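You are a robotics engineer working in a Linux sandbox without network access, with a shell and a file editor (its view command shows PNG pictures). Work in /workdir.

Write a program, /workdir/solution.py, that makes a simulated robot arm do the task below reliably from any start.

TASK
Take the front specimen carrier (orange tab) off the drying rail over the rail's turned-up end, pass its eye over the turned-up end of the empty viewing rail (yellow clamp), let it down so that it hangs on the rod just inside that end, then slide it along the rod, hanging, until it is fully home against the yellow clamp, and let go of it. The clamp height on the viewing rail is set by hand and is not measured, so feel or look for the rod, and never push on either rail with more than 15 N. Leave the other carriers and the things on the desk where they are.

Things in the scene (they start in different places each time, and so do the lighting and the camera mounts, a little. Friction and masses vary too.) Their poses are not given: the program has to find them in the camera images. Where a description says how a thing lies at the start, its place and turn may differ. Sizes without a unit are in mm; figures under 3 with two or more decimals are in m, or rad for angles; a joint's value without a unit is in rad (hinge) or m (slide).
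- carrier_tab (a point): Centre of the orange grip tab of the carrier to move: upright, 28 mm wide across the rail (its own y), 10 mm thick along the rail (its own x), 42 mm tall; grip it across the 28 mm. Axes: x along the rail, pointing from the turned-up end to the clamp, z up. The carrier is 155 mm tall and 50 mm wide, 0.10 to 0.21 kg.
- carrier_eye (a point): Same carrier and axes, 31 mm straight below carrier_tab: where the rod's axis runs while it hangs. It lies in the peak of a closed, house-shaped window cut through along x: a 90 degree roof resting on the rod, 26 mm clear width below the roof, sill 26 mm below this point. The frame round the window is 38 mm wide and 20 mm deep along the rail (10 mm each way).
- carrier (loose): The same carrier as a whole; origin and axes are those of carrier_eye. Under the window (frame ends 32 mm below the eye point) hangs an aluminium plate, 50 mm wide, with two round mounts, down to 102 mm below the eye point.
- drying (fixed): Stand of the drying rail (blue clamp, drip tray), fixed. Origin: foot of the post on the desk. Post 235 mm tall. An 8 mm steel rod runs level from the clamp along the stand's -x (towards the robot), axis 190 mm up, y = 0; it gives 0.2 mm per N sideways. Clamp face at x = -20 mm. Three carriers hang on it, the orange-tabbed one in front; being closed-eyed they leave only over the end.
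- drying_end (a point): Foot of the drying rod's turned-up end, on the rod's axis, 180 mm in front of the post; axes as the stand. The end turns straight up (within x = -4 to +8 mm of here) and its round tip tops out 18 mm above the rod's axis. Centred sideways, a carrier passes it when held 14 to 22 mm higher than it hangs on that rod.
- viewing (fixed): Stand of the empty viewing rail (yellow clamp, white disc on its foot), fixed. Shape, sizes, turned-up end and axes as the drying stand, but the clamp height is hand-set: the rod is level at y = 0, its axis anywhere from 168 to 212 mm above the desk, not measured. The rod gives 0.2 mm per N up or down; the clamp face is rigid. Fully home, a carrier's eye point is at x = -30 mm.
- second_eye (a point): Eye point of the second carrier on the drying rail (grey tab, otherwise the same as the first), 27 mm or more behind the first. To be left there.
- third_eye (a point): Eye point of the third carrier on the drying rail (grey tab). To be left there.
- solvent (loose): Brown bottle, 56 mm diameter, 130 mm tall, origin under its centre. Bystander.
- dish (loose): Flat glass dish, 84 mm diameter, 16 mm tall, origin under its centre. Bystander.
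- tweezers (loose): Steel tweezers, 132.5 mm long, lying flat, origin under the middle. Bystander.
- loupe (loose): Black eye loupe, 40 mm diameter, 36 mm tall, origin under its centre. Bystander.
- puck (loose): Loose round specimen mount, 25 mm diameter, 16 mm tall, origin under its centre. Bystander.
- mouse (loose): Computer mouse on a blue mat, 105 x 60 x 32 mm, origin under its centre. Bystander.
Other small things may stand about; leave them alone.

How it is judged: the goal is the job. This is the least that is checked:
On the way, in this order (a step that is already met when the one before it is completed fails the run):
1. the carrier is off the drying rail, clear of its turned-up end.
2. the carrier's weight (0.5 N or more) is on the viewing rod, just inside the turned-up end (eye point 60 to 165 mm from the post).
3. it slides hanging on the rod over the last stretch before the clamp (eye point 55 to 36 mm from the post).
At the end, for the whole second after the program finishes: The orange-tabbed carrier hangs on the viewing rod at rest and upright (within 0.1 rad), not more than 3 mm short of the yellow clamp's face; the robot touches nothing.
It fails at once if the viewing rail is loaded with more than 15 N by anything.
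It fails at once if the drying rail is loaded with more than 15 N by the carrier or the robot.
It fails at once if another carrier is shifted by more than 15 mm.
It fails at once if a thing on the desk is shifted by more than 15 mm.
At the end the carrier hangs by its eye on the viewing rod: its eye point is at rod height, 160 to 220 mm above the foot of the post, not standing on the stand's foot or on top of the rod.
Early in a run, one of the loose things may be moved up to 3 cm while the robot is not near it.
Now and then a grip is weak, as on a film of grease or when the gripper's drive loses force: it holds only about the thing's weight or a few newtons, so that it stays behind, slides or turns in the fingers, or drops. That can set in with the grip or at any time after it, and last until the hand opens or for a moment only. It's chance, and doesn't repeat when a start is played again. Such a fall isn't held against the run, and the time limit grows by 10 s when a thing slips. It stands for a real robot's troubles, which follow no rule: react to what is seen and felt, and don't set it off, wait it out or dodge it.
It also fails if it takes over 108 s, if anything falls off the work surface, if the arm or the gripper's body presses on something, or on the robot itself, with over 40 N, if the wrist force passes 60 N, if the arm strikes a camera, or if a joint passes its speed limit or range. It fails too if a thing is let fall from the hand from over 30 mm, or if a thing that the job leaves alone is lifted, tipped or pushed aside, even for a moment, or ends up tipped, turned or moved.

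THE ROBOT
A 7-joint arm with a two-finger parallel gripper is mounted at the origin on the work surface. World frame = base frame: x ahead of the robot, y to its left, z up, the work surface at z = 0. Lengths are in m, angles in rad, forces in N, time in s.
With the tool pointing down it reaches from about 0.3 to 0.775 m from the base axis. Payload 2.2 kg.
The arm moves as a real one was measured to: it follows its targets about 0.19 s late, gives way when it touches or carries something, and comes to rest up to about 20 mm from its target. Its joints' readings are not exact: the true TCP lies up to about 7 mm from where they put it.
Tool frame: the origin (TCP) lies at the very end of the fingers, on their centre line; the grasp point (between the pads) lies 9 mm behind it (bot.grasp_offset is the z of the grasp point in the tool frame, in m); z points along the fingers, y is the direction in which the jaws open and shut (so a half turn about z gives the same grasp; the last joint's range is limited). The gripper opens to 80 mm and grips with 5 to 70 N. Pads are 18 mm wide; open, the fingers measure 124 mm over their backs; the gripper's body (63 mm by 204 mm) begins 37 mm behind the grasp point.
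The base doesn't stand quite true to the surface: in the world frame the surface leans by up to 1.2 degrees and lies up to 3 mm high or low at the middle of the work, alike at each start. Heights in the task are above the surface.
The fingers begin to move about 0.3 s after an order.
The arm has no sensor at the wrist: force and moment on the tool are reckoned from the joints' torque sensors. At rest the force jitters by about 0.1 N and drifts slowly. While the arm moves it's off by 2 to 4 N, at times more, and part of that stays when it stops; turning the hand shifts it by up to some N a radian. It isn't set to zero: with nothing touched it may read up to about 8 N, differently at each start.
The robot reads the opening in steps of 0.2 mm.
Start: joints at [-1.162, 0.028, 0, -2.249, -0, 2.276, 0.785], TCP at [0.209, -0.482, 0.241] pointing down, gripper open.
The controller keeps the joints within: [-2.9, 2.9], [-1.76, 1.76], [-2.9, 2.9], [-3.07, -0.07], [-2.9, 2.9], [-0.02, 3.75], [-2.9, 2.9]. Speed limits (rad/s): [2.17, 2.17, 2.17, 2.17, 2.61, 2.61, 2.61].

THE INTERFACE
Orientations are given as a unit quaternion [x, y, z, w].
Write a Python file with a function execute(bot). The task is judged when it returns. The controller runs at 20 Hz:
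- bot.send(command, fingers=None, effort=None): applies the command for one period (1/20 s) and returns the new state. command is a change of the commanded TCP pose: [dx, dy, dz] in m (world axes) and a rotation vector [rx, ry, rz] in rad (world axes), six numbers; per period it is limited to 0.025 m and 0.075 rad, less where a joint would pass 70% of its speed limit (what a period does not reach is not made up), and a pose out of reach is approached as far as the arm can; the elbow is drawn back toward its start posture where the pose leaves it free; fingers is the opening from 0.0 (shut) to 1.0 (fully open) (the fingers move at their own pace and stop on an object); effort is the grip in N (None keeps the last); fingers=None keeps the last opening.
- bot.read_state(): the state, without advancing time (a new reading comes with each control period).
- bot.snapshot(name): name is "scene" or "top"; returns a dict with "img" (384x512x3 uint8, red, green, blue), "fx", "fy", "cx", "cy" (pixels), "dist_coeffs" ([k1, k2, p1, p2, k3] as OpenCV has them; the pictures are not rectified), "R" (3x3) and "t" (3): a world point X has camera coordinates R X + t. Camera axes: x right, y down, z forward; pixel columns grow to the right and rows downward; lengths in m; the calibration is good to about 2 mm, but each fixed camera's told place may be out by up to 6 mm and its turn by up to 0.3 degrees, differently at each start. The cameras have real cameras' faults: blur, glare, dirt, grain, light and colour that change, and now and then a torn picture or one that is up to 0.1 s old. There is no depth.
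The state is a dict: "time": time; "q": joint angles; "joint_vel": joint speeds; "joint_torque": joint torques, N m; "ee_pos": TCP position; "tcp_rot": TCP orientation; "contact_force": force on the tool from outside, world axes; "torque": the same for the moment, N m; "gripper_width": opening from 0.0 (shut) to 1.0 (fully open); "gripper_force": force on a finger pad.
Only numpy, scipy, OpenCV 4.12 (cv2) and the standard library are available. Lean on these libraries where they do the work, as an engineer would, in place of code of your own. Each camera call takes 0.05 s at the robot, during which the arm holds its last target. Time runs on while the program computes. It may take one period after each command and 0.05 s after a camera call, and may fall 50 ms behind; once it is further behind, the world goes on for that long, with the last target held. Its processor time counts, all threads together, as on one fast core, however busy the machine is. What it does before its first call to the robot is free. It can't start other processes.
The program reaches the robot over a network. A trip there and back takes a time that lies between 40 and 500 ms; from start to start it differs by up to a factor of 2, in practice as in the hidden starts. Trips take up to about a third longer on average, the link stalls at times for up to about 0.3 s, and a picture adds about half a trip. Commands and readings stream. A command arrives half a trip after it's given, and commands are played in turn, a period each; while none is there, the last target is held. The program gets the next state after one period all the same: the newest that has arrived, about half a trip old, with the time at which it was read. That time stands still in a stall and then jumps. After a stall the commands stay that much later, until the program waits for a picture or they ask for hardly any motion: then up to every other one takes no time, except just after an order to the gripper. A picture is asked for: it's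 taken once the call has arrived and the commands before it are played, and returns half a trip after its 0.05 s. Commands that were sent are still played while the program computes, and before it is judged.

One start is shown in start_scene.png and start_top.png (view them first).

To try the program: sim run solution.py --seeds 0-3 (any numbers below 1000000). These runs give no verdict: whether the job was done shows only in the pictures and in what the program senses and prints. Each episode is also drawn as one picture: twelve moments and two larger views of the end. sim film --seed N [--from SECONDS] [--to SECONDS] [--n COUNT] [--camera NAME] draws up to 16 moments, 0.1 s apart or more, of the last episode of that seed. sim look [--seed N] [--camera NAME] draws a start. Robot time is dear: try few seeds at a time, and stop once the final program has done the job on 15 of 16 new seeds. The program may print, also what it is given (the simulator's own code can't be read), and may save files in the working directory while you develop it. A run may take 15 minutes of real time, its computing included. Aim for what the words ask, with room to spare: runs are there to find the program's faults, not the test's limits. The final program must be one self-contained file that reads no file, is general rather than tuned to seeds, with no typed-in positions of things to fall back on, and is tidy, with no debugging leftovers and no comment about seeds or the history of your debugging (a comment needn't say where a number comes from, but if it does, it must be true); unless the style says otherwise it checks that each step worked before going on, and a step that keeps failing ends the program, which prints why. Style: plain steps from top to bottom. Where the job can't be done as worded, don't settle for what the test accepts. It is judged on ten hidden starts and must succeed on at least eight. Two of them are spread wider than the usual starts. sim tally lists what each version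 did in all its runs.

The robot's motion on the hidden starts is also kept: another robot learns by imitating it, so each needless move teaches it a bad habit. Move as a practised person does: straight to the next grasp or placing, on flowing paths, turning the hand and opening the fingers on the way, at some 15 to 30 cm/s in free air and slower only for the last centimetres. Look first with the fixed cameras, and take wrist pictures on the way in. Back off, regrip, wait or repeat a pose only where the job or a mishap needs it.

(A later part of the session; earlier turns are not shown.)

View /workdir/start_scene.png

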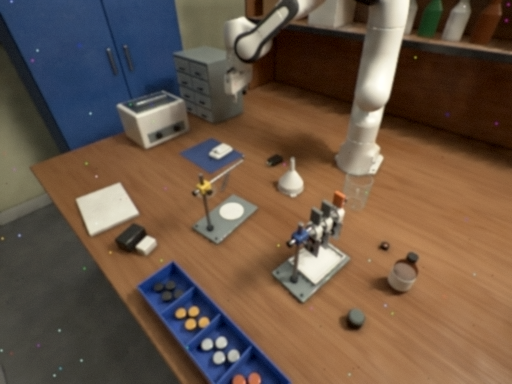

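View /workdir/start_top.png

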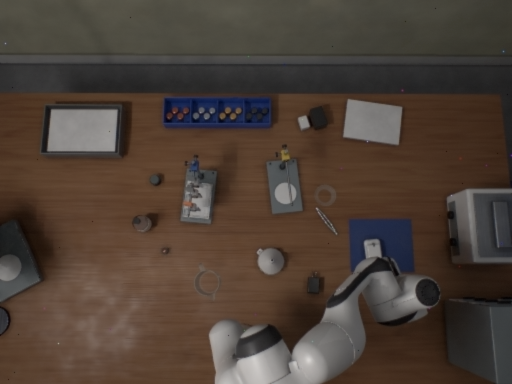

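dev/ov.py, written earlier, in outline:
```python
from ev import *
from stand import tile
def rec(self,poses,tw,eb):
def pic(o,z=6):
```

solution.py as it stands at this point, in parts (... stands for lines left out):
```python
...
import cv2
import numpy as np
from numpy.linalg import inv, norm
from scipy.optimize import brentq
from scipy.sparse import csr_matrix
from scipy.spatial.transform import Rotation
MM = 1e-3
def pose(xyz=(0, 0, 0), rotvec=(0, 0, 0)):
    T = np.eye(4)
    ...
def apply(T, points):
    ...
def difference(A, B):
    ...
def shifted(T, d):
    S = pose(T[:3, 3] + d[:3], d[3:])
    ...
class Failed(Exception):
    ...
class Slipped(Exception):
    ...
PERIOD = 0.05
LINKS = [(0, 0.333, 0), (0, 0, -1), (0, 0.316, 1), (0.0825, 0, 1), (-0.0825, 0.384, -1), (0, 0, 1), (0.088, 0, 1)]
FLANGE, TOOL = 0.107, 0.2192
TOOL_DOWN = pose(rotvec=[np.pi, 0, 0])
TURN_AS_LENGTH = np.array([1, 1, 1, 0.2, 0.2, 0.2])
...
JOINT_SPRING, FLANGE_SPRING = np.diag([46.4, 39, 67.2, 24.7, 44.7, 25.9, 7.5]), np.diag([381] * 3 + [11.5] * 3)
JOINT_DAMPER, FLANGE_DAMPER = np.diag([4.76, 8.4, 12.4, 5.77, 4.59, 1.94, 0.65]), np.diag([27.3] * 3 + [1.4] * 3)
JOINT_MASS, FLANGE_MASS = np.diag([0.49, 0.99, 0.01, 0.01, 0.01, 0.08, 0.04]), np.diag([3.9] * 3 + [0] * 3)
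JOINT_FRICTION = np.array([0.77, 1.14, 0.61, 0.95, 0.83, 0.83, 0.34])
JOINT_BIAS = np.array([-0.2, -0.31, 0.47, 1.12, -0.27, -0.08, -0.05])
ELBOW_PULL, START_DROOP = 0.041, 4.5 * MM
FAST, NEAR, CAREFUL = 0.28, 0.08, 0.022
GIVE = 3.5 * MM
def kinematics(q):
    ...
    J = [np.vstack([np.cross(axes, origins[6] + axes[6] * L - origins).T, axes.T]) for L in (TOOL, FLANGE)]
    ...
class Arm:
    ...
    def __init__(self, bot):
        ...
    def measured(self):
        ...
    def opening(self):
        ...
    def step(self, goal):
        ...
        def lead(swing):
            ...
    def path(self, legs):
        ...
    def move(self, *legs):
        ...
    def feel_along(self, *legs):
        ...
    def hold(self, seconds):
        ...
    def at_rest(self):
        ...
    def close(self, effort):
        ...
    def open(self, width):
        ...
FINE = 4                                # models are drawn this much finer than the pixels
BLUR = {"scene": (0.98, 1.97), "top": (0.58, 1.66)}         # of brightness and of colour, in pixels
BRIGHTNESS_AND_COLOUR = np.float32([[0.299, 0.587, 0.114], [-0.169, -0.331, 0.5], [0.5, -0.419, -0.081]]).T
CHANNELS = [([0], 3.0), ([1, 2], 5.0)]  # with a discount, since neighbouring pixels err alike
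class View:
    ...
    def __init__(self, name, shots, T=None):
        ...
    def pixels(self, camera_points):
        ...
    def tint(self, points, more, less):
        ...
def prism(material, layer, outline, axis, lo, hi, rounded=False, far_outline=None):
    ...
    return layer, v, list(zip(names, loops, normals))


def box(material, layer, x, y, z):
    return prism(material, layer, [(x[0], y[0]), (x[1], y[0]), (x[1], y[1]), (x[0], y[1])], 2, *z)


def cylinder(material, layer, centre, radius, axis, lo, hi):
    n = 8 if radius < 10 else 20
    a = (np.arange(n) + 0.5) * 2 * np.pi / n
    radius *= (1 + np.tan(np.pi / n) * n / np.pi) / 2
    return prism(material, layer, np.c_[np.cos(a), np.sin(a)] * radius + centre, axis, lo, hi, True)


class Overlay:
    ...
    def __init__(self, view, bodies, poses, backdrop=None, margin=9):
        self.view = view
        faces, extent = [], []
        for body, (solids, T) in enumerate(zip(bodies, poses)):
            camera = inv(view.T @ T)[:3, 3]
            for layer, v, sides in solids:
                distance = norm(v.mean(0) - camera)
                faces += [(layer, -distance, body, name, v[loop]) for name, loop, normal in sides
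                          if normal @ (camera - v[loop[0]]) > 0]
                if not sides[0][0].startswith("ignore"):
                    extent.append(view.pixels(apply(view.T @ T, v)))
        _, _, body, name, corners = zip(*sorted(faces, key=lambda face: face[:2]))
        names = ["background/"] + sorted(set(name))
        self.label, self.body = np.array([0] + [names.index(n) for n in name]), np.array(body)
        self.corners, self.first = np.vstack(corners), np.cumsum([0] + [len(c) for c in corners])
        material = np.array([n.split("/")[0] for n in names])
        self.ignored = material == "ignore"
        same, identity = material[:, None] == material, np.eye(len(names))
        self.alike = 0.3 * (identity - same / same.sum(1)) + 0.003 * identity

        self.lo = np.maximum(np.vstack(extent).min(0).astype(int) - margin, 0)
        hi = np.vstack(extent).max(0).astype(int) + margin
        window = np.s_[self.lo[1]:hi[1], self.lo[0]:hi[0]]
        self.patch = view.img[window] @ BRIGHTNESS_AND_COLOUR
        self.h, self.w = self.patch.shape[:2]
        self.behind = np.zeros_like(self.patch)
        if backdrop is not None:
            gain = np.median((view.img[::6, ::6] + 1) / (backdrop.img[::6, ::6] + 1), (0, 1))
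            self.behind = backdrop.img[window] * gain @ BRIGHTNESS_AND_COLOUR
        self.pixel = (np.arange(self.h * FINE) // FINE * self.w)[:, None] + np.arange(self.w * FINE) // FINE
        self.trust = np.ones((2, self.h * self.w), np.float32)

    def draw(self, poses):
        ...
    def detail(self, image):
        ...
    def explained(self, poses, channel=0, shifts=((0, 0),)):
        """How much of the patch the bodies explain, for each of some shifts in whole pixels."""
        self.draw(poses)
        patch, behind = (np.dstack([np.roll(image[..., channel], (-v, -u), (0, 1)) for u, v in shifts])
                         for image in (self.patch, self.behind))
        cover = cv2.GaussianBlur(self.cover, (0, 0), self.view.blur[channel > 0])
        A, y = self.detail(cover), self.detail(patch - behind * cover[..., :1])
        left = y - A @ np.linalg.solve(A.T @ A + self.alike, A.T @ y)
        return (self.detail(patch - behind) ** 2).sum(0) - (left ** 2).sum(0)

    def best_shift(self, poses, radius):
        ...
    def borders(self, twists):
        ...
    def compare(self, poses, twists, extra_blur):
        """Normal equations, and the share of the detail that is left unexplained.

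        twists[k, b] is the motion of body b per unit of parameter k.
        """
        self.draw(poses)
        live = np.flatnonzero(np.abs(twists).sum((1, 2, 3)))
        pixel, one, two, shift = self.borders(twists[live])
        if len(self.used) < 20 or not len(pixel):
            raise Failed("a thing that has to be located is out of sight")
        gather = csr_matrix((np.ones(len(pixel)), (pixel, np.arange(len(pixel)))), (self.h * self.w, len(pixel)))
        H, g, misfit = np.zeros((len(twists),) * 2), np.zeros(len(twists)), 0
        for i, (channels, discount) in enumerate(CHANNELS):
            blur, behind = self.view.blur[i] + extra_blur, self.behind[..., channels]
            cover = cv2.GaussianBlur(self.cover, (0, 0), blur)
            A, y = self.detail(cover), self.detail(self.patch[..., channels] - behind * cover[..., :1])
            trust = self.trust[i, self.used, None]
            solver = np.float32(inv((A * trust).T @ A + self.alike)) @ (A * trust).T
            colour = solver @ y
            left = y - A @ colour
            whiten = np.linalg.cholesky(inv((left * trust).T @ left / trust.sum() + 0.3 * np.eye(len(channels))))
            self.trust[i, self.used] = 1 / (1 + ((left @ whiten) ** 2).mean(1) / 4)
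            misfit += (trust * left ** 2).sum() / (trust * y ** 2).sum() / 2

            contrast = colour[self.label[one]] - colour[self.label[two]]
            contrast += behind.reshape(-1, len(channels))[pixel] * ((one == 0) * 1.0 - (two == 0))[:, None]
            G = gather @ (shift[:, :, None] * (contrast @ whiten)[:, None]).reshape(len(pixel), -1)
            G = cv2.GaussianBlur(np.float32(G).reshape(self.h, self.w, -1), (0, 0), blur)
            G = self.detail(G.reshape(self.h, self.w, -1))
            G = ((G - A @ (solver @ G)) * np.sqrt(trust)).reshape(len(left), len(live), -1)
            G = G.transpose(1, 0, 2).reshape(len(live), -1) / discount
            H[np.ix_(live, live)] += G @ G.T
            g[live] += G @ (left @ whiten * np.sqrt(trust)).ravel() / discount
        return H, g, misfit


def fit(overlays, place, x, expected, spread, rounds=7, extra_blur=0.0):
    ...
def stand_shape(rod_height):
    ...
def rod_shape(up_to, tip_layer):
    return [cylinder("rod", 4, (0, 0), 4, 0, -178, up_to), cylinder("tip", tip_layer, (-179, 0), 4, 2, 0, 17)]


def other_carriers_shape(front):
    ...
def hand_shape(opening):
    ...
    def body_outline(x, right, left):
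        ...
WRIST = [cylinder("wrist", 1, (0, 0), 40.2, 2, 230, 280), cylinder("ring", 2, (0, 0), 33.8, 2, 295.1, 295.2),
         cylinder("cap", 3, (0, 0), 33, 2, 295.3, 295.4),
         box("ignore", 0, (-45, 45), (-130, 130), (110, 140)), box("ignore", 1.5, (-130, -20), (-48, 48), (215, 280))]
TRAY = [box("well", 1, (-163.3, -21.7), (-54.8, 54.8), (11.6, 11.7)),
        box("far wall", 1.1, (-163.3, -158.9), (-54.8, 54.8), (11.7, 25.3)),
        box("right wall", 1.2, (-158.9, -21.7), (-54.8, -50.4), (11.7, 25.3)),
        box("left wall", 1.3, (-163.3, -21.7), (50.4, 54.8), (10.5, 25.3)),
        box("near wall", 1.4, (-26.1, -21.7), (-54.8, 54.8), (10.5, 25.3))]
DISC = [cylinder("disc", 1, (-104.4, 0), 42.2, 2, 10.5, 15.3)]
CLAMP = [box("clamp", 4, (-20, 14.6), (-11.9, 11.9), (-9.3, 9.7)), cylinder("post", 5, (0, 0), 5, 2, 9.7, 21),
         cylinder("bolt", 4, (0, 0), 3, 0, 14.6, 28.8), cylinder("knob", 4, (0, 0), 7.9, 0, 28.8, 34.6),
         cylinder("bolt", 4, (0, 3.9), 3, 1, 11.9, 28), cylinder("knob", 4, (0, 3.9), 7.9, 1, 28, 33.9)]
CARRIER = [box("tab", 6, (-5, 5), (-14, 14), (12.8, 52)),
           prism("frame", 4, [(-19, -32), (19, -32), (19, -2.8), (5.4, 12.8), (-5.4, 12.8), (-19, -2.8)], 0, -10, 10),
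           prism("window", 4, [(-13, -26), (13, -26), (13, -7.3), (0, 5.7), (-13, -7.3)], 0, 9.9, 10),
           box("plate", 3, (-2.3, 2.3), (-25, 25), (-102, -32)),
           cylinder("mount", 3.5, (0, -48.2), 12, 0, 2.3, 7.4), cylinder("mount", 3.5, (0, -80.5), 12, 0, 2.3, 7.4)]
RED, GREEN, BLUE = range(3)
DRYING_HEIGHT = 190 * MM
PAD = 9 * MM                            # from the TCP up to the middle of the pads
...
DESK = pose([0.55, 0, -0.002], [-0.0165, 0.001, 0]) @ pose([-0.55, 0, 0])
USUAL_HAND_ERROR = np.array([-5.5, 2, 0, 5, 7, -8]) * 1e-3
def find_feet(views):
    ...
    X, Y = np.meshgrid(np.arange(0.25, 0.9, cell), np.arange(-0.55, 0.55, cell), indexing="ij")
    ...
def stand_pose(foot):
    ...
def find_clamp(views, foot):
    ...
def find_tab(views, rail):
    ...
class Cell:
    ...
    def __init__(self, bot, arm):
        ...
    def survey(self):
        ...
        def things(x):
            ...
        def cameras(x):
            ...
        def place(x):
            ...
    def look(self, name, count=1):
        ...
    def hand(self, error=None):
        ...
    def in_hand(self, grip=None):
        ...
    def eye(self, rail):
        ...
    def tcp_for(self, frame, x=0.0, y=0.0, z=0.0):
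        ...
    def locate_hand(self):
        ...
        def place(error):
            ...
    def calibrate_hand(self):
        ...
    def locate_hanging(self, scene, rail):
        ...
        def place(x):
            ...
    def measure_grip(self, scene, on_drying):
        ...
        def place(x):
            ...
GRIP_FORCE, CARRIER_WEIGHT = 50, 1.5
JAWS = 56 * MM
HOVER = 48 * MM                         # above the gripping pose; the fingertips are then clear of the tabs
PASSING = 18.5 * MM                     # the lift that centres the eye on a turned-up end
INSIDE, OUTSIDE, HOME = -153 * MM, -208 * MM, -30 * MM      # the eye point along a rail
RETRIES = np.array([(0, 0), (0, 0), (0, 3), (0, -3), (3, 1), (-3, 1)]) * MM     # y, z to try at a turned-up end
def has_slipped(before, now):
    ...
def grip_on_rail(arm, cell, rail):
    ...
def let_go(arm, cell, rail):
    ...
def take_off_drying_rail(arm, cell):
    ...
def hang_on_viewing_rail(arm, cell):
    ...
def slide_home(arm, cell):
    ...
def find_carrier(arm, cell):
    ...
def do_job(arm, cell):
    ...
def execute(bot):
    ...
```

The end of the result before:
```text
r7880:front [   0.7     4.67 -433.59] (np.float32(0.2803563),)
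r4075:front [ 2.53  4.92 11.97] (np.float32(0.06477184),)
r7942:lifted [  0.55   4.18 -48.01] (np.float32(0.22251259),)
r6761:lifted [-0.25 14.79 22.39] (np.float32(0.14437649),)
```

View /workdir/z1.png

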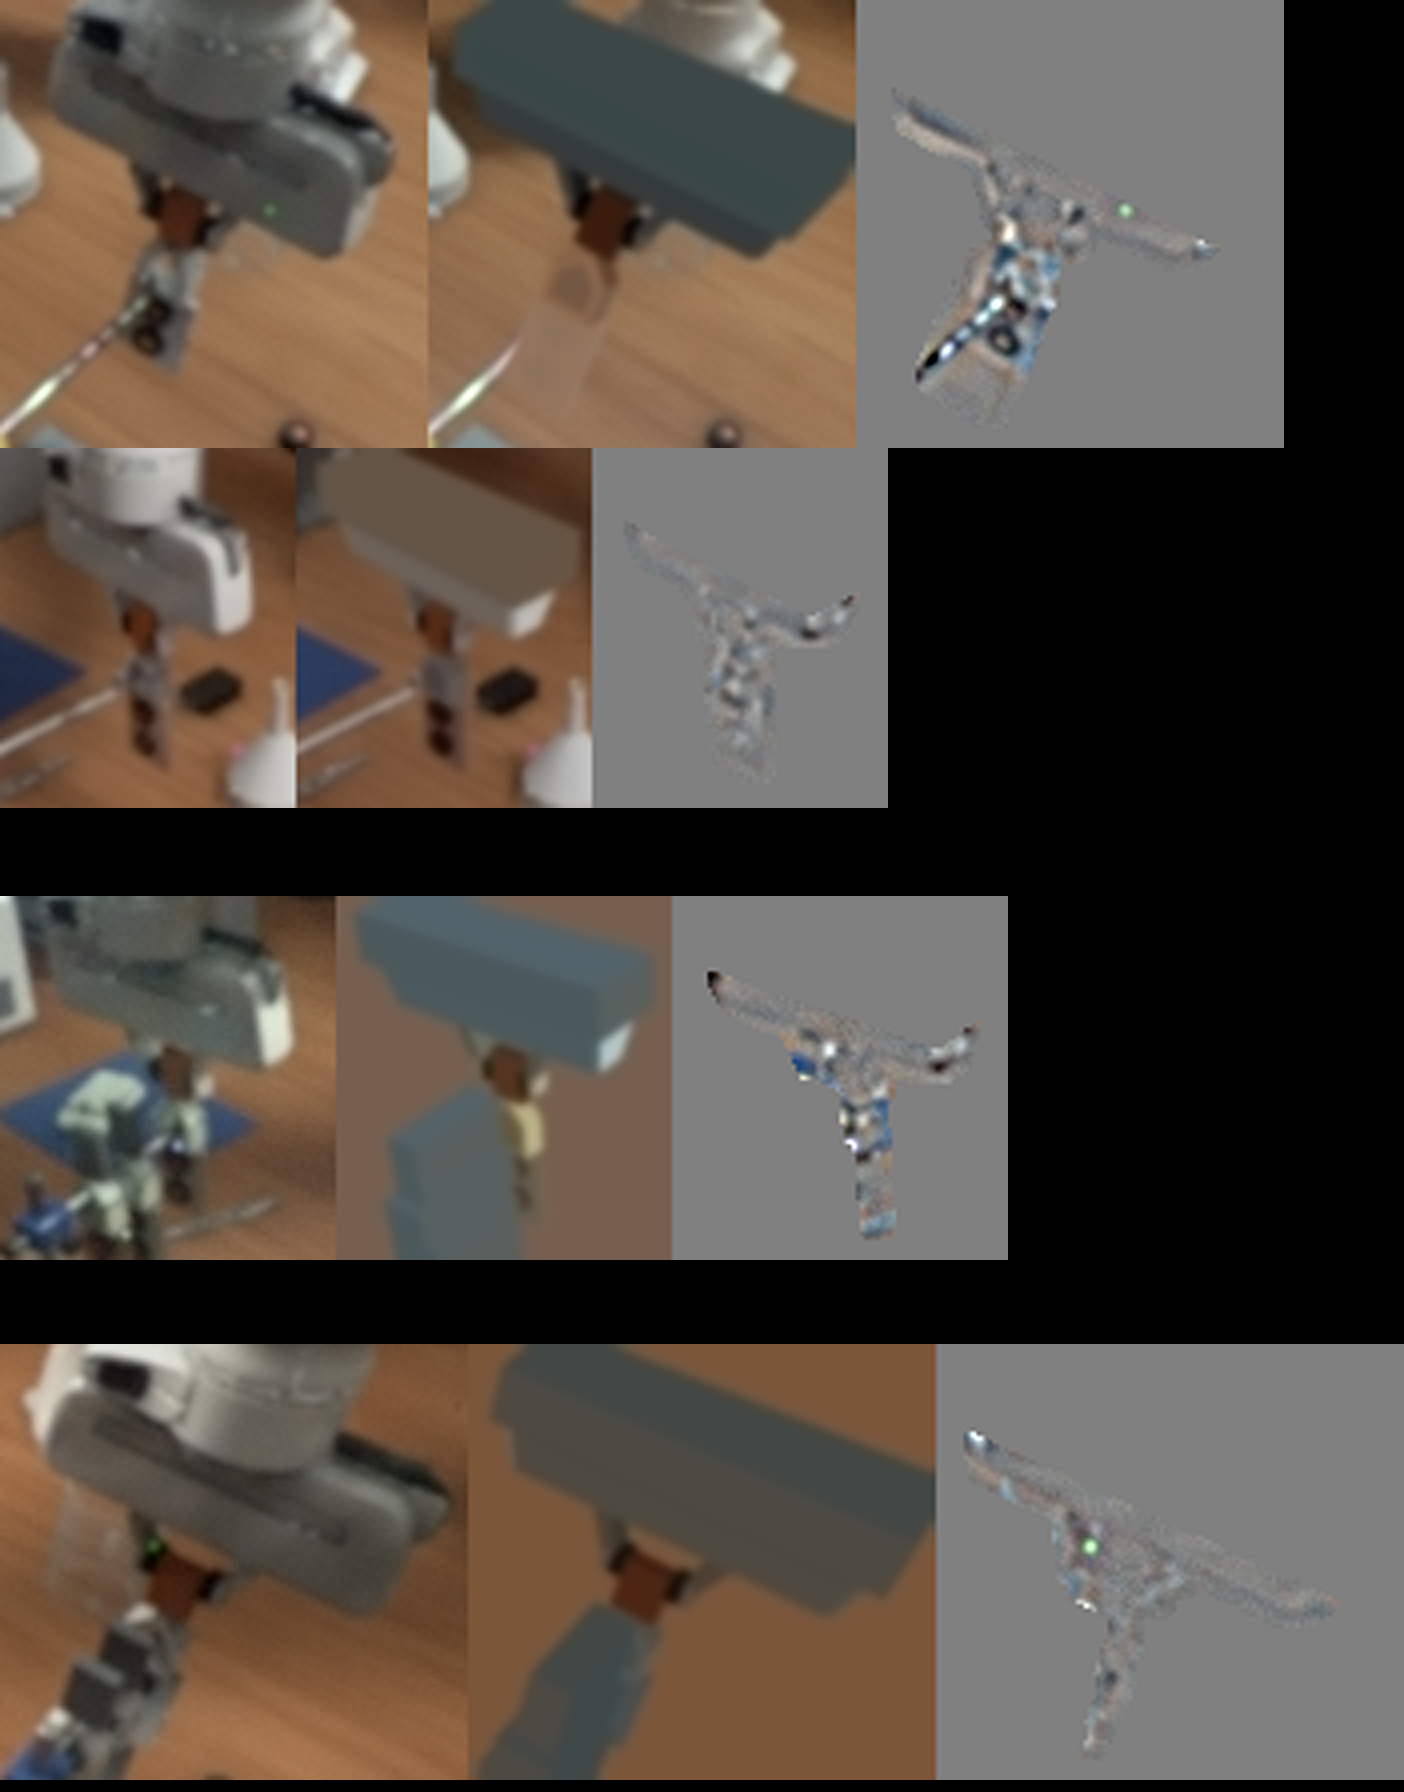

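```bash
cd /workdir; cat > dev/e2.py <<'E'
from ov import *
ims=[];rows=[]
for f in sorted(glob.glob('data/[gr]*.pkl')):
    if any(k in f for k in('7942','7880','6761')): continue
    sv,looks,T=load(f);LAST.clear();c=cell_for(sv,looks);o=LAST[-3]
    if c.rod_height<.175 or c.rod_height>.2: ims.append(pic(o,5))
    st=c.viewing@pose([0,0,-c.rod_height]);h=c.rod_height*1e3
    def place(x): return [[st@pose([0,0,x[0]]),c.viewing@pose([0,0,x[1]]),c.viewing@pose([0,0,x[2]],[0,x[3],0])]]
    x=np.zeros(4);ov=Overlay(c.scene,[stand_shape(h)+DISC,CLAMP,rod_shape(-20,4.5)],place(x)[0]);x,_=fit([ov],place,x,x*0,[.01,.01,.01,.0001])
    E=lambda e:TOOL_DOWN@pose(e[:3],e[3:])
    at(c,looks['hover']);c.calibrate_hand();e0=c.hand_error;c.grip=truegrip(c,T)
    at(c,looks['front'],True);sc=c.calibrate_hand();e1=c.hand_error;g=c.measure_grip(sc,False)[0]
    hy=lambda k,e,g:(inv(c.viewing)@T[k]@E(e)@c.in_hand(g))[:3,3]*1e3
    print(f[5:10],'y %4.0f h %.0f'%(c.viewing[1,3]*1e3,h),'foot/clamp/rod',x[:3]*1e3,'dE',(e1-e0)[:3]*1e3,'hung',hy('hung',e1,c.grip)[1:],'seen grip',hy('hung',e1,g)[1:],(g-c.grip)*1e3,'home',hy('home',e1,c.grip) if 'home' in T else '')
tile(ims,1,'z1.png')
E
export OMP_NUM_THREADS=1 OPENBLAS_NUM_THREADS=1; python3 dev/e2.py
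```

View /workdir/z1.png

```text
g4634 y -113 h 183 foot/clamp/rod [-0.03 -0.7   1.13] dE [1.74 4.91 1.85] hung [-1.23 -2.64] seen grip [-1.23 -4.48] [2.39 1.85 6.78] home [-27.55  -1.09  -1.02]
g5712 y  -12 h 210 foot/clamp/rod [ 0.06  0.43 -0.59] dE [0.26 1.43 1.5 ] hung [-1.4  -1.12] seen grip [-1.41 -2.37] [ 1.35  1.26 22.27] home [-28.56  -1.93   0.7 ]
r0041 y  -67 h 196 foot/clamp/rod [ 0.21  0.05 -1.4 ] dE [3.62 5.34 0.29] hung [-1.4  -2.77] seen grip [-1.4  -3.47] [2.28 0.7  6.04] home [-28.64  -1.56  -1.2 ]
r1796 y  -75 h 189 foot/clamp/rod [ 0.35  0.24 -0.38] dE [ 1.93  2.78 -0.56] hung [-0.44 -3.64] seen grip [-0.43 -3.59] [ 2.77 -0.05  2.44] home [-23.38  -0.69  -1.75]
r2980 y   12 h 197 foot/clamp/rod [ 0.05  0.04 -2.49] dE [-1.24  2.7  -0.43] hung [-1.17 -3.7 ] seen grip [-1.17 -3.7 ] [ 2.02  0.   19.39] home [-28.74  -1.74  -2.06]
r3919 y  216 h 186 foot/clamp/rod [-0.21 -0.92  0.32] dE [ 0.29 -4.41  1.45] hung [-0.06 -2.12] seen grip [-0.06 -1.68] [ 1.1  -0.45 -9.46] home [-26.89  -1.52  -0.15]
r4075 y -170 h 187 foot/clamp/rod [0.17 0.37 0.53] dE [1.23 3.25 2.93] hung [-0.74 -0.99] seen grip [-0.73 -5.94] [ 2.53  4.92 11.97] home [-29.12  -0.49   2.97]
r5564 y -185 h 185 foot/clamp/rod [-0.17 -2.72  0.21] dE [-0.36  1.68  1.41] hung [-1.25 -2.76] seen grip [-1.24 -5.71] [ 3.12  2.93 -0.69] home [-28.01  -1.55  -0.99]
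r6062 y  -97 h 172 foot/clamp/rod [ 0.15 -0.32  2.89] dE [-0.01  3.77  0.21] hung [-0.43 -4.06] seen grip [-0.43 -4.61] [0.62 0.54 4.28] home 
r8878 y   80 h 173 foot/clamp/rod [-0.01 -1.31  0.77] dE [-1.34 -3.27  0.37] hung [ 0.5 -5.9] seen grip [ 0.5  -6.22] [ 1.92  0.31 14.17] home [-28.66  -0.7   -3.89]
r8887 y  -98 h 187 foot/clamp/rod [ 0.12  0.24 -1.85] dE [2.84 3.9  0.44] hung [-1.24 -3.09] seen grip [-1.23 -3.8 ] [2.95 0.71 8.35] home [-28.24  -1.47  -1.38]
```

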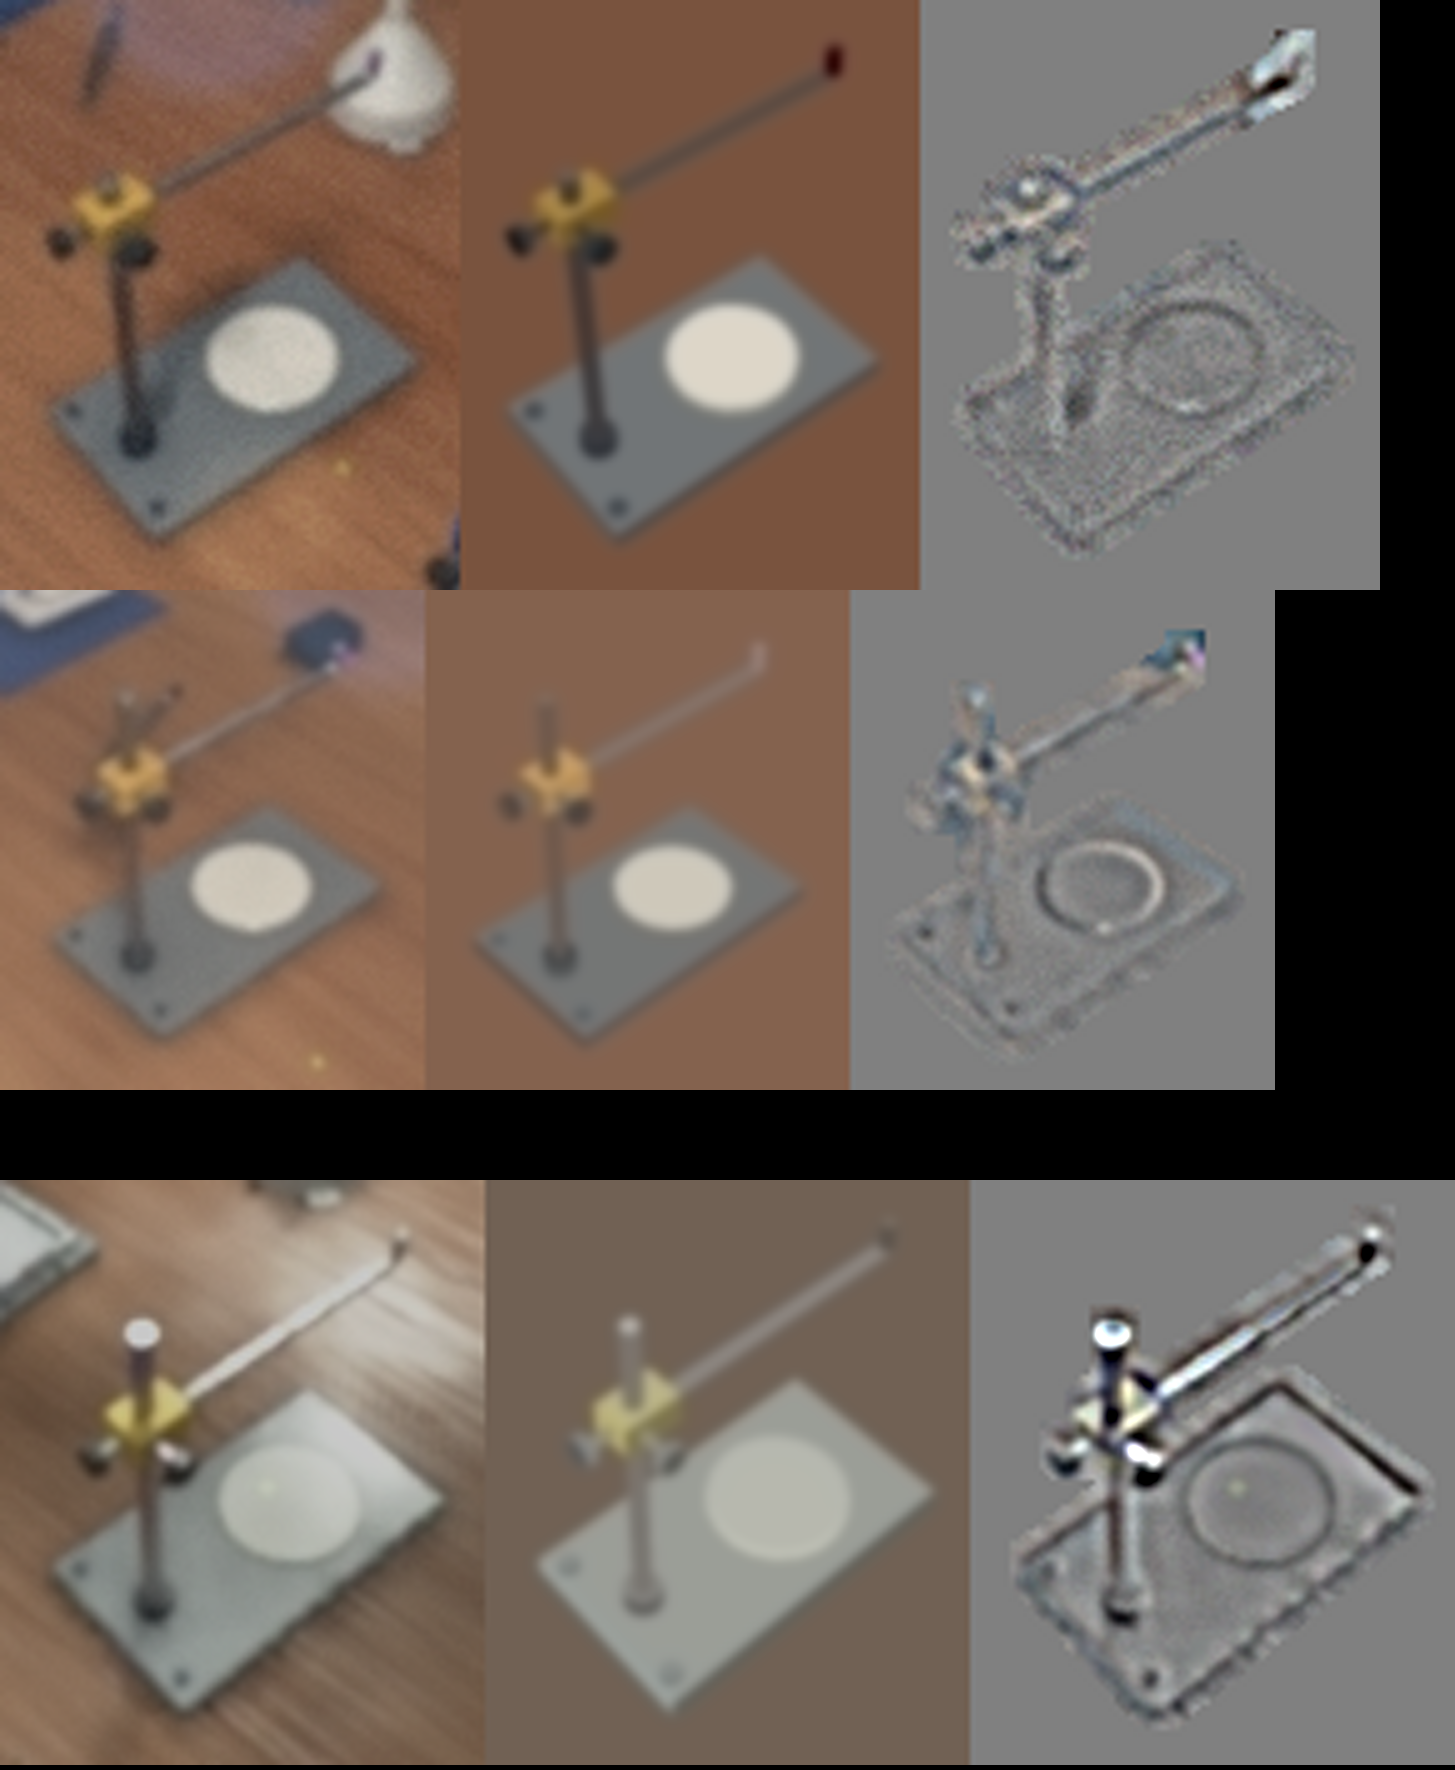

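```bash
cd /workdir; python3 - <<'E'
s=open('solution.py').read()
def rep(a,b):
    global s
    assert s.count(a)>=1,a
    s=s.replace(a,b)
rep("self.trust[i, self.used] = 1 / (1 + ((left @ whiten) ** 2).mean(1) / 4)","self.trust[i, self.used] = (1 + ((left @ whiten) ** 2).mean(1) / 4) ** -0.7")
rep("0.3 * (identity - same / same.sum(1)) + 0.003 * identity","0.15 * (identity - same / same.sum(1)) + 0.003 * identity")
rep("return (self.detail(patch - behind) ** 2).sum(0) - (left ** 2).sum(0)","return abs(self.detail(patch - behind)).sum(0) - abs(left).sum(0)")
rep("def cylinder(material, layer, centre, radius, axis, lo, hi):","def cylinder(material, layer, centre, radius, axis, lo, hi, rounded=True):")
rep("centre, axis, lo, hi, True)","centre, axis, lo, hi, rounded)")
rep('''return [cylinder("rod", 4, (0, 0), 4, 0, -178, up_to),''','''return [cylinder("rod", 4, (0, 0), 4, 0, -178, up_to, False),''')
open('solution.py','w').write(s)
E
cat > dev/l3.py <<'E'
from ov import *
import multiprocessing as mp,copy,json,os
cv2.setNumThreads(1)
G=dict(p=8.3,pz=15.1,px=7.2,o=16.6,o0=13.6,oz=16.2,i0=7.2,i1=17,o1=31.2,fx=8.5,bx=16.2,bx1=26,by0=96.4,by1=95.8,ch=5,bz=46,by2=102,by3=104.7,ox=7.2,z0=0,in0=0,
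 cz=295.4,cr=33,wr=40.2,wz=280,rr=33.8,fs=-2.8,ft=12.8,fw=5.4,plx=2.3,m1=-48.2,m2=-80.5,mr=12,mx=7.4,sr=7)
if os.path.exists('dev/G3.json'): G.update(json.load(open('dev/G3.json')))
def hand(g,w):
    L=[]
    for s,l in((1,7),(-1,5)):
        def Pm(m,l,o,x): return prism(m,l,[(s*(w/2+y),z) for y,z in o][::s],0,-x,x)
        z,i=g['z0'],g['in0']
        L+=[Pm('pad',l,[(i,z),(g['p'],z),(g['p'],g['pz']),(i,g['pz'])],g['px']),Pm('tip',l,[(g['p'],z),(g['o0'],z),(g['o'],g['oz']),(g['p'],g['oz'])],g['ox']),
            Pm('finger',l+.5,[(g['i0'],g['oz']),(g['o'],g['oz']),(g['o1'],47),(g['i1'],47)],g['fx'])]
    def O(x,y0,y1,c): return [(x,-y0+c),(x,y1-c),(x-c,y1),(c-x,y1),(-x,y1-c),(-x,c-y0),(c-x,-y0),(x-c,-y0)]
    return L+[prism('body',8,O(g['bx'],g['by0'],g['by1'],g['ch']),2,g['bz'],85,far_outline=O(g['bx1'],g['by2'],g['by3'],g['ch'])),box('ignore',9,(-32,32),(-108,112),(83,120))]
def wrist(g): return [cylinder("wrist",1,(0,0),g['wr'],2,230,g['wz']),cylinder("ring",2,(0,0),g['rr'],2,g['cz']-.3,g['cz']-.2),cylinder("cap",3,(0,0),g['cr'],2,g['cz']-.1,g['cz'])]+WRIST[3:]
def carrier(g):
    L=[box('tab',6,(-5,5),(-14,14),(g['ft'],52)),box('frame',4,(-10,10),(-19,19),(-32,-26)),box('plate',3,(-g['plx'],g['plx']),(-25,25),(-102,-32))]
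    for s in(1,-1):
        L+=[prism('frame',4.1,[(s*y,z) for y,z in[(13,-26),(19,-26),(19,g['fs']),(13,-7.3)]][::s],0,-10,10),prism('frame',4.2,[(s*y,z) for y,z in[(13,-7.3),(19,g['fs']),(g['fw'],g['ft']),(0,g['ft']),(0,5.7)]][::s],0,-10,10)]
    for k in('m1','m2'): L+=[cylinder('mount',3.5,(0,g[k]),g['mr'],0,g['plx'],g['mx']),cylinder('sample',3.6,(0,g[k]),g['sr'],0,g['mx'],g['mx']+.1)]
    return L
ROD=[box('ignore',6.5,(-183,-20),(-3,3),(-3,3)),box('ignore',6.5,(-183,-176),(-3,3),(0,17))]
def prep(f):
    sv,looks,T=load(f);c=cell_for(sv,looks);out=[]
    for tag,l in looks.items():
        if tag in('lifted','end') or (tag=='front' and any(k in f for k in('7942','6761'))): continue
        hold=l[1]['gripper_width']<.5;at(c,l,hold);sc=c.calibrate_hand();at(c,l,hold);top=c.look('top')
        H=P(l[1])@TOOL_DOWN;d=dict(f=f,tag=tag,V=(sc,top),B=(c.scene,c.top),H=H,s=l[1],hold=hold,W=c.viewing,x=np.r_[difference(c.hand(),H),0,0])
        if hold:
            p=apply(inv(c.drying)@T['grip']@TOOL_DOWN,[0,0,PAD]);d['g0']=np.array([p[0]-c.along,p[2]]);d['R']=c.drying[:3,:3].T[[0,2]];d['x'][6:]=d['g0']+d['R']@out[0]['x'][:3]
        out.append(d)
    return out
def place(d,x):
    H=shifted(d['H'],x[:6]);return [[H,H@pose([-x[6],0,PAD-x[7]]),d['W']],[H@pose(rotvec=[0,0,d['s']['q'][6]-np.pi/4])]]
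def ovs(d,x,g):
    p=place(d,x);return [Overlay(d['V'][0],[hand(g,d['s']['gripper_width']*80),carrier(g) if d['hold'] else [],ROD if d['hold'] else []],p[0],d['B'][0]),Overlay(d['V'][1],[wrist(g)],p[1],d['B'][1])]
def resid(o,poses,ref):
    for k in('lo','patch','behind','pixel','h','w'): setattr(o,k,ref[k])
    o.draw(poses);o.known,o.used,o.share=ref['known'],ref['used'],ref['share'];out=[]
    for i,(c,disc) in enumerate(CHANNELS):
        cov=cv2.GaussianBlur(o.cover,(0,0),o.view.blur[i]);A=o.detail(cov);y=o.detail(o.patch[...,c]-o.behind[...,c]*cov[...,:1]);t=ref['trust'][i,o.used,None]
        r=y-A@np.linalg.solve((A*t).T@A+o.alike,(A*t).T@y)
        W=ref.setdefault(('W',i),np.linalg.cholesky(inv((r*t).T@r/t.sum()+.3*np.eye(len(c)))));out.append((r@W*np.sqrt(t)).ravel()/disc)
    return np.concatenate(out)
K=list(G)
def work(a):
    i,g,x=a;d=D[i];O=ovs(d,x,g);p=place(d,x);tw=np.ones((1,3,4,4))*1e-3
    for _ in range(3): mis=[o.compare(q,tw,0)[2] for o,q in zip(O,p)]
    refs=[dict(o.__dict__) for o in O]
    def res(x1,g1): return np.concatenate([resid(o,q,r) for o,q,r in zip(O if g1 is g else ovs(d,x,g1),place(d,x1),refs)])
    r=res(x,g);J=[(res(x,{**g,k:g[k]+.7})-res(x,{**g,k:g[k]-.7}))/1.4 for k in K]
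    for k in range(8):
        h=.004 if 2<k<6 else .001;e=np.eye(8)[k]*h;J.append((res(x+e,g)-res(x-e,g))/2/h)
    J=np.array(J);return J@J.T,-J@r,mis
if __name__=='__main__':
  F=sorted(glob.glob('data/[ghr]*.pkl'));F=[f for f in F if 'h2980' not in f]
  with mp.Pool(4) as pool: D=sum(pool.map(prep,F),[])
  n,N=len(K),len(D);M=n+8*N+7+6*len(F);z=np.zeros(M);z[:n]=[G[k] for k in K];rows=[];tg=[];I=np.eye(M)
  def pr(row,t,s): rows.append(row/s);tg.append(t/s)
  for j,k in enumerate(K): pr(I[j],G[k],dict(cz=10,bz=.5,z0=.7,in0=.5).get(k,2))
  q=n+8*N
  for j in range(7): pr(I[q+j],0,.006)
  for r in range(len(F)):
      for j in range(6): pr(I[q+7+6*r+j],0,.0025 if j<3 else .002)
  for i,d in enumerate(D):
      b=n+8*i;z[b:b+8]=d['x'];J=kinematics(d['s']['q'])[1];r=F.index(d['f'])
      if d['tag']=='hover': hb=b
      for j in range(6): pr(I[b+j]-J[j]@I[q:q+7]-I[q+7+6*r+j],0,.0006 if j<3 else .001)
      for j in range(2): pr(I[b+6+j]-(d['R'][j]@I[hb:hb+3] if d['hold'] else 0),d['g0'][j] if d['hold'] else 0,.0007)
  A=np.array(rows);tg=np.array(tg)
  with mp.Pool(4) as pool:
    for it in range(int(sys.argv[1])):
      g=dict(zip(K,z[:n]));R=pool.map(work,[(i,g,z[n+8*i:n+8*i+8]) for i in range(N)]);H=A.T@A;b=A.T@(tg-A@z)
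      for i,(h,gr,mis) in enumerate(R):
          ix=np.r_[:n,n+8*i:n+8*i+8];H[np.ix_(ix,ix)]+=h*.6;b[ix]+=gr*.6
      s=np.linalg.solve(H,b);s[:n]=np.clip(s[:n],-1.5,1.5);z+=s;print(np.mean([r[2] for r in R],0)*100,z[q:q+7]*1e3,z[q+7:].reshape(-1,6).mean(0)*1e3,z[q+7:].reshape(-1,6).std(0)*1e3,flush=True)
  g={k:round(v,1) for k,v in zip(K,z[:n].tolist())};print(g);json.dump(g,open('dev/G3.json','w'))
  e=(A@z-tg)[-8*N:].reshape(N,8);print(e.std(0),'grip dev',np.array([e[i,6:]*.7 for i,d in enumerate(D) if d['hold']]).T)
  ims=[]
  for i in [i for i,d in enumerate(D) if d['hold']][::3]:
      o=ovs(D[i],z[n+8*i:n+8*i+8],g)[0];o.poses=place(D[i],z[n+8*i:n+8*i+8])[0];ims.append(pic(o,4))
  tile(ims,1,'z1.png')
E
export OMP_NUM_THREADS=1 OPENBLAS_NUM_THREADS=1; time python3 dev/l3.py 10
```

View /workdir/z1.png

```text
[22.35 33.85] [ -0.36  -5.87   2.76 -11.31  11.56  -2.24   8.39] [ 0.15  1.2   2.53  0.45  0.6  -0.07] [1.59 2.43 1.15 2.06 1.33 1.56]
[21.12 34.24] [ -0.88  -6.85   3.44 -11.36  12.31  -4.12   9.79] [ 0.44  1.2   2.29  0.32  0.37 -0.08] [1.58 2.42 1.17 1.75 1.42 1.26]
[20.78 34.36] [ -0.83  -7.24   3.37 -11.11  12.41  -5.28  10.76] [ 0.54  1.23  2.12  0.25  0.32 -0.08] [1.56 2.43 1.16 1.67 1.48 1.44]
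[20.71 34.36] [ -0.56  -7.46   3.   -10.68  12.32  -6.61  11.04] [ 0.61  1.33  2.02  0.32  0.26 -0.08] [1.52 2.4  1.16 1.54 1.45 1.27]
[20.61 34.18] [ -0.37  -7.17   2.75 -10.32  12.3   -7.28  11.02] [ 0.58  1.37  2.06  0.24  0.25 -0.08] [1.48 2.43 1.13 1.52 1.49 1.26]
[20.55 34.25] [ -0.26  -7.26   2.74 -10.08  12.53  -8.15  11.2 ] [ 0.59  1.33  2.02  0.15  0.25 -0.09] [1.47 2.4  1.1  1.52 1.56 1.3 ]
[20.48 34.36] [-0.53 -7.34  2.96 -9.7  12.53 -9.01 11.44] [ 0.55  1.34  2.03  0.11  0.31 -0.09] [1.51 2.4  1.12 1.5  1.65 1.34]
[20.43 34.37] [-0.67 -7.47  3.02 -9.6  12.38 -9.04 11.74] [ 0.6   1.42  2.01  0.22  0.25 -0.09] [1.44 2.4  1.13 1.46 1.62 1.49]
[20.41 34.41] [-0.35 -7.54  2.62 -9.36 12.49 -9.28 11.49] [ 0.62  1.48  2.04  0.22  0.21 -0.09] [1.44 2.39 1.13 1.48 1.47 1.49]
[20.38 34.41] [-0.67 -7.62  2.92 -9.04 12.38 -9.8  11.44] [ 0.59  1.49  2.05  0.22  0.25 -0.09] [1.44 2.38 1.12 1.53 1.52 1.48]
{'p': 8.4, 'pz': 14.8, 'px': 7.4, 'o': 15.5, 'o0': 14.3, 'oz': 14.7, 'i0': 6.8, 'i1': 20.1, 'o1': 31.2, 'fx': 8.7, 'bx': 19.1, 'bx1': 24.8, 'by0': 97.3, 'by1': 97.3, 'ch': 5.2, 'bz': 48.2, 'by2': 103.3, 'by3': 102.1, 'ox': 7.7, 'z0': -0.3, 'in0': 0.9, 'cz': 291.1, 'cr': 32.4, 'wr': 40.3, 'wz': 274.0, 'rr': 33.7, 'fs': -3.1, 'ft': 12.1, 'fw': 1.0, 'plx': 1.8, 'm1': -49.9, 'm2': -81.6, 'mr': 11.9, 'mx': 6.9, 'sr': 6.4}
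[0.62 0.85 0.48 0.47 0.46 0.26 0.63 0.49] grip dev [[ 0.84  0.44  1.22  1.41  1.26  0.27  0.55  0.72  0.26  0.17  0.96  0.99]
 [-0.66 -0.4  -1.08 -1.11 -0.83  0.06  0.19  0.13 -0.34  0.23 -0.34 -0.62]]

real	1m7.420s
user	4m2.009s
sys	0m2.639s
```

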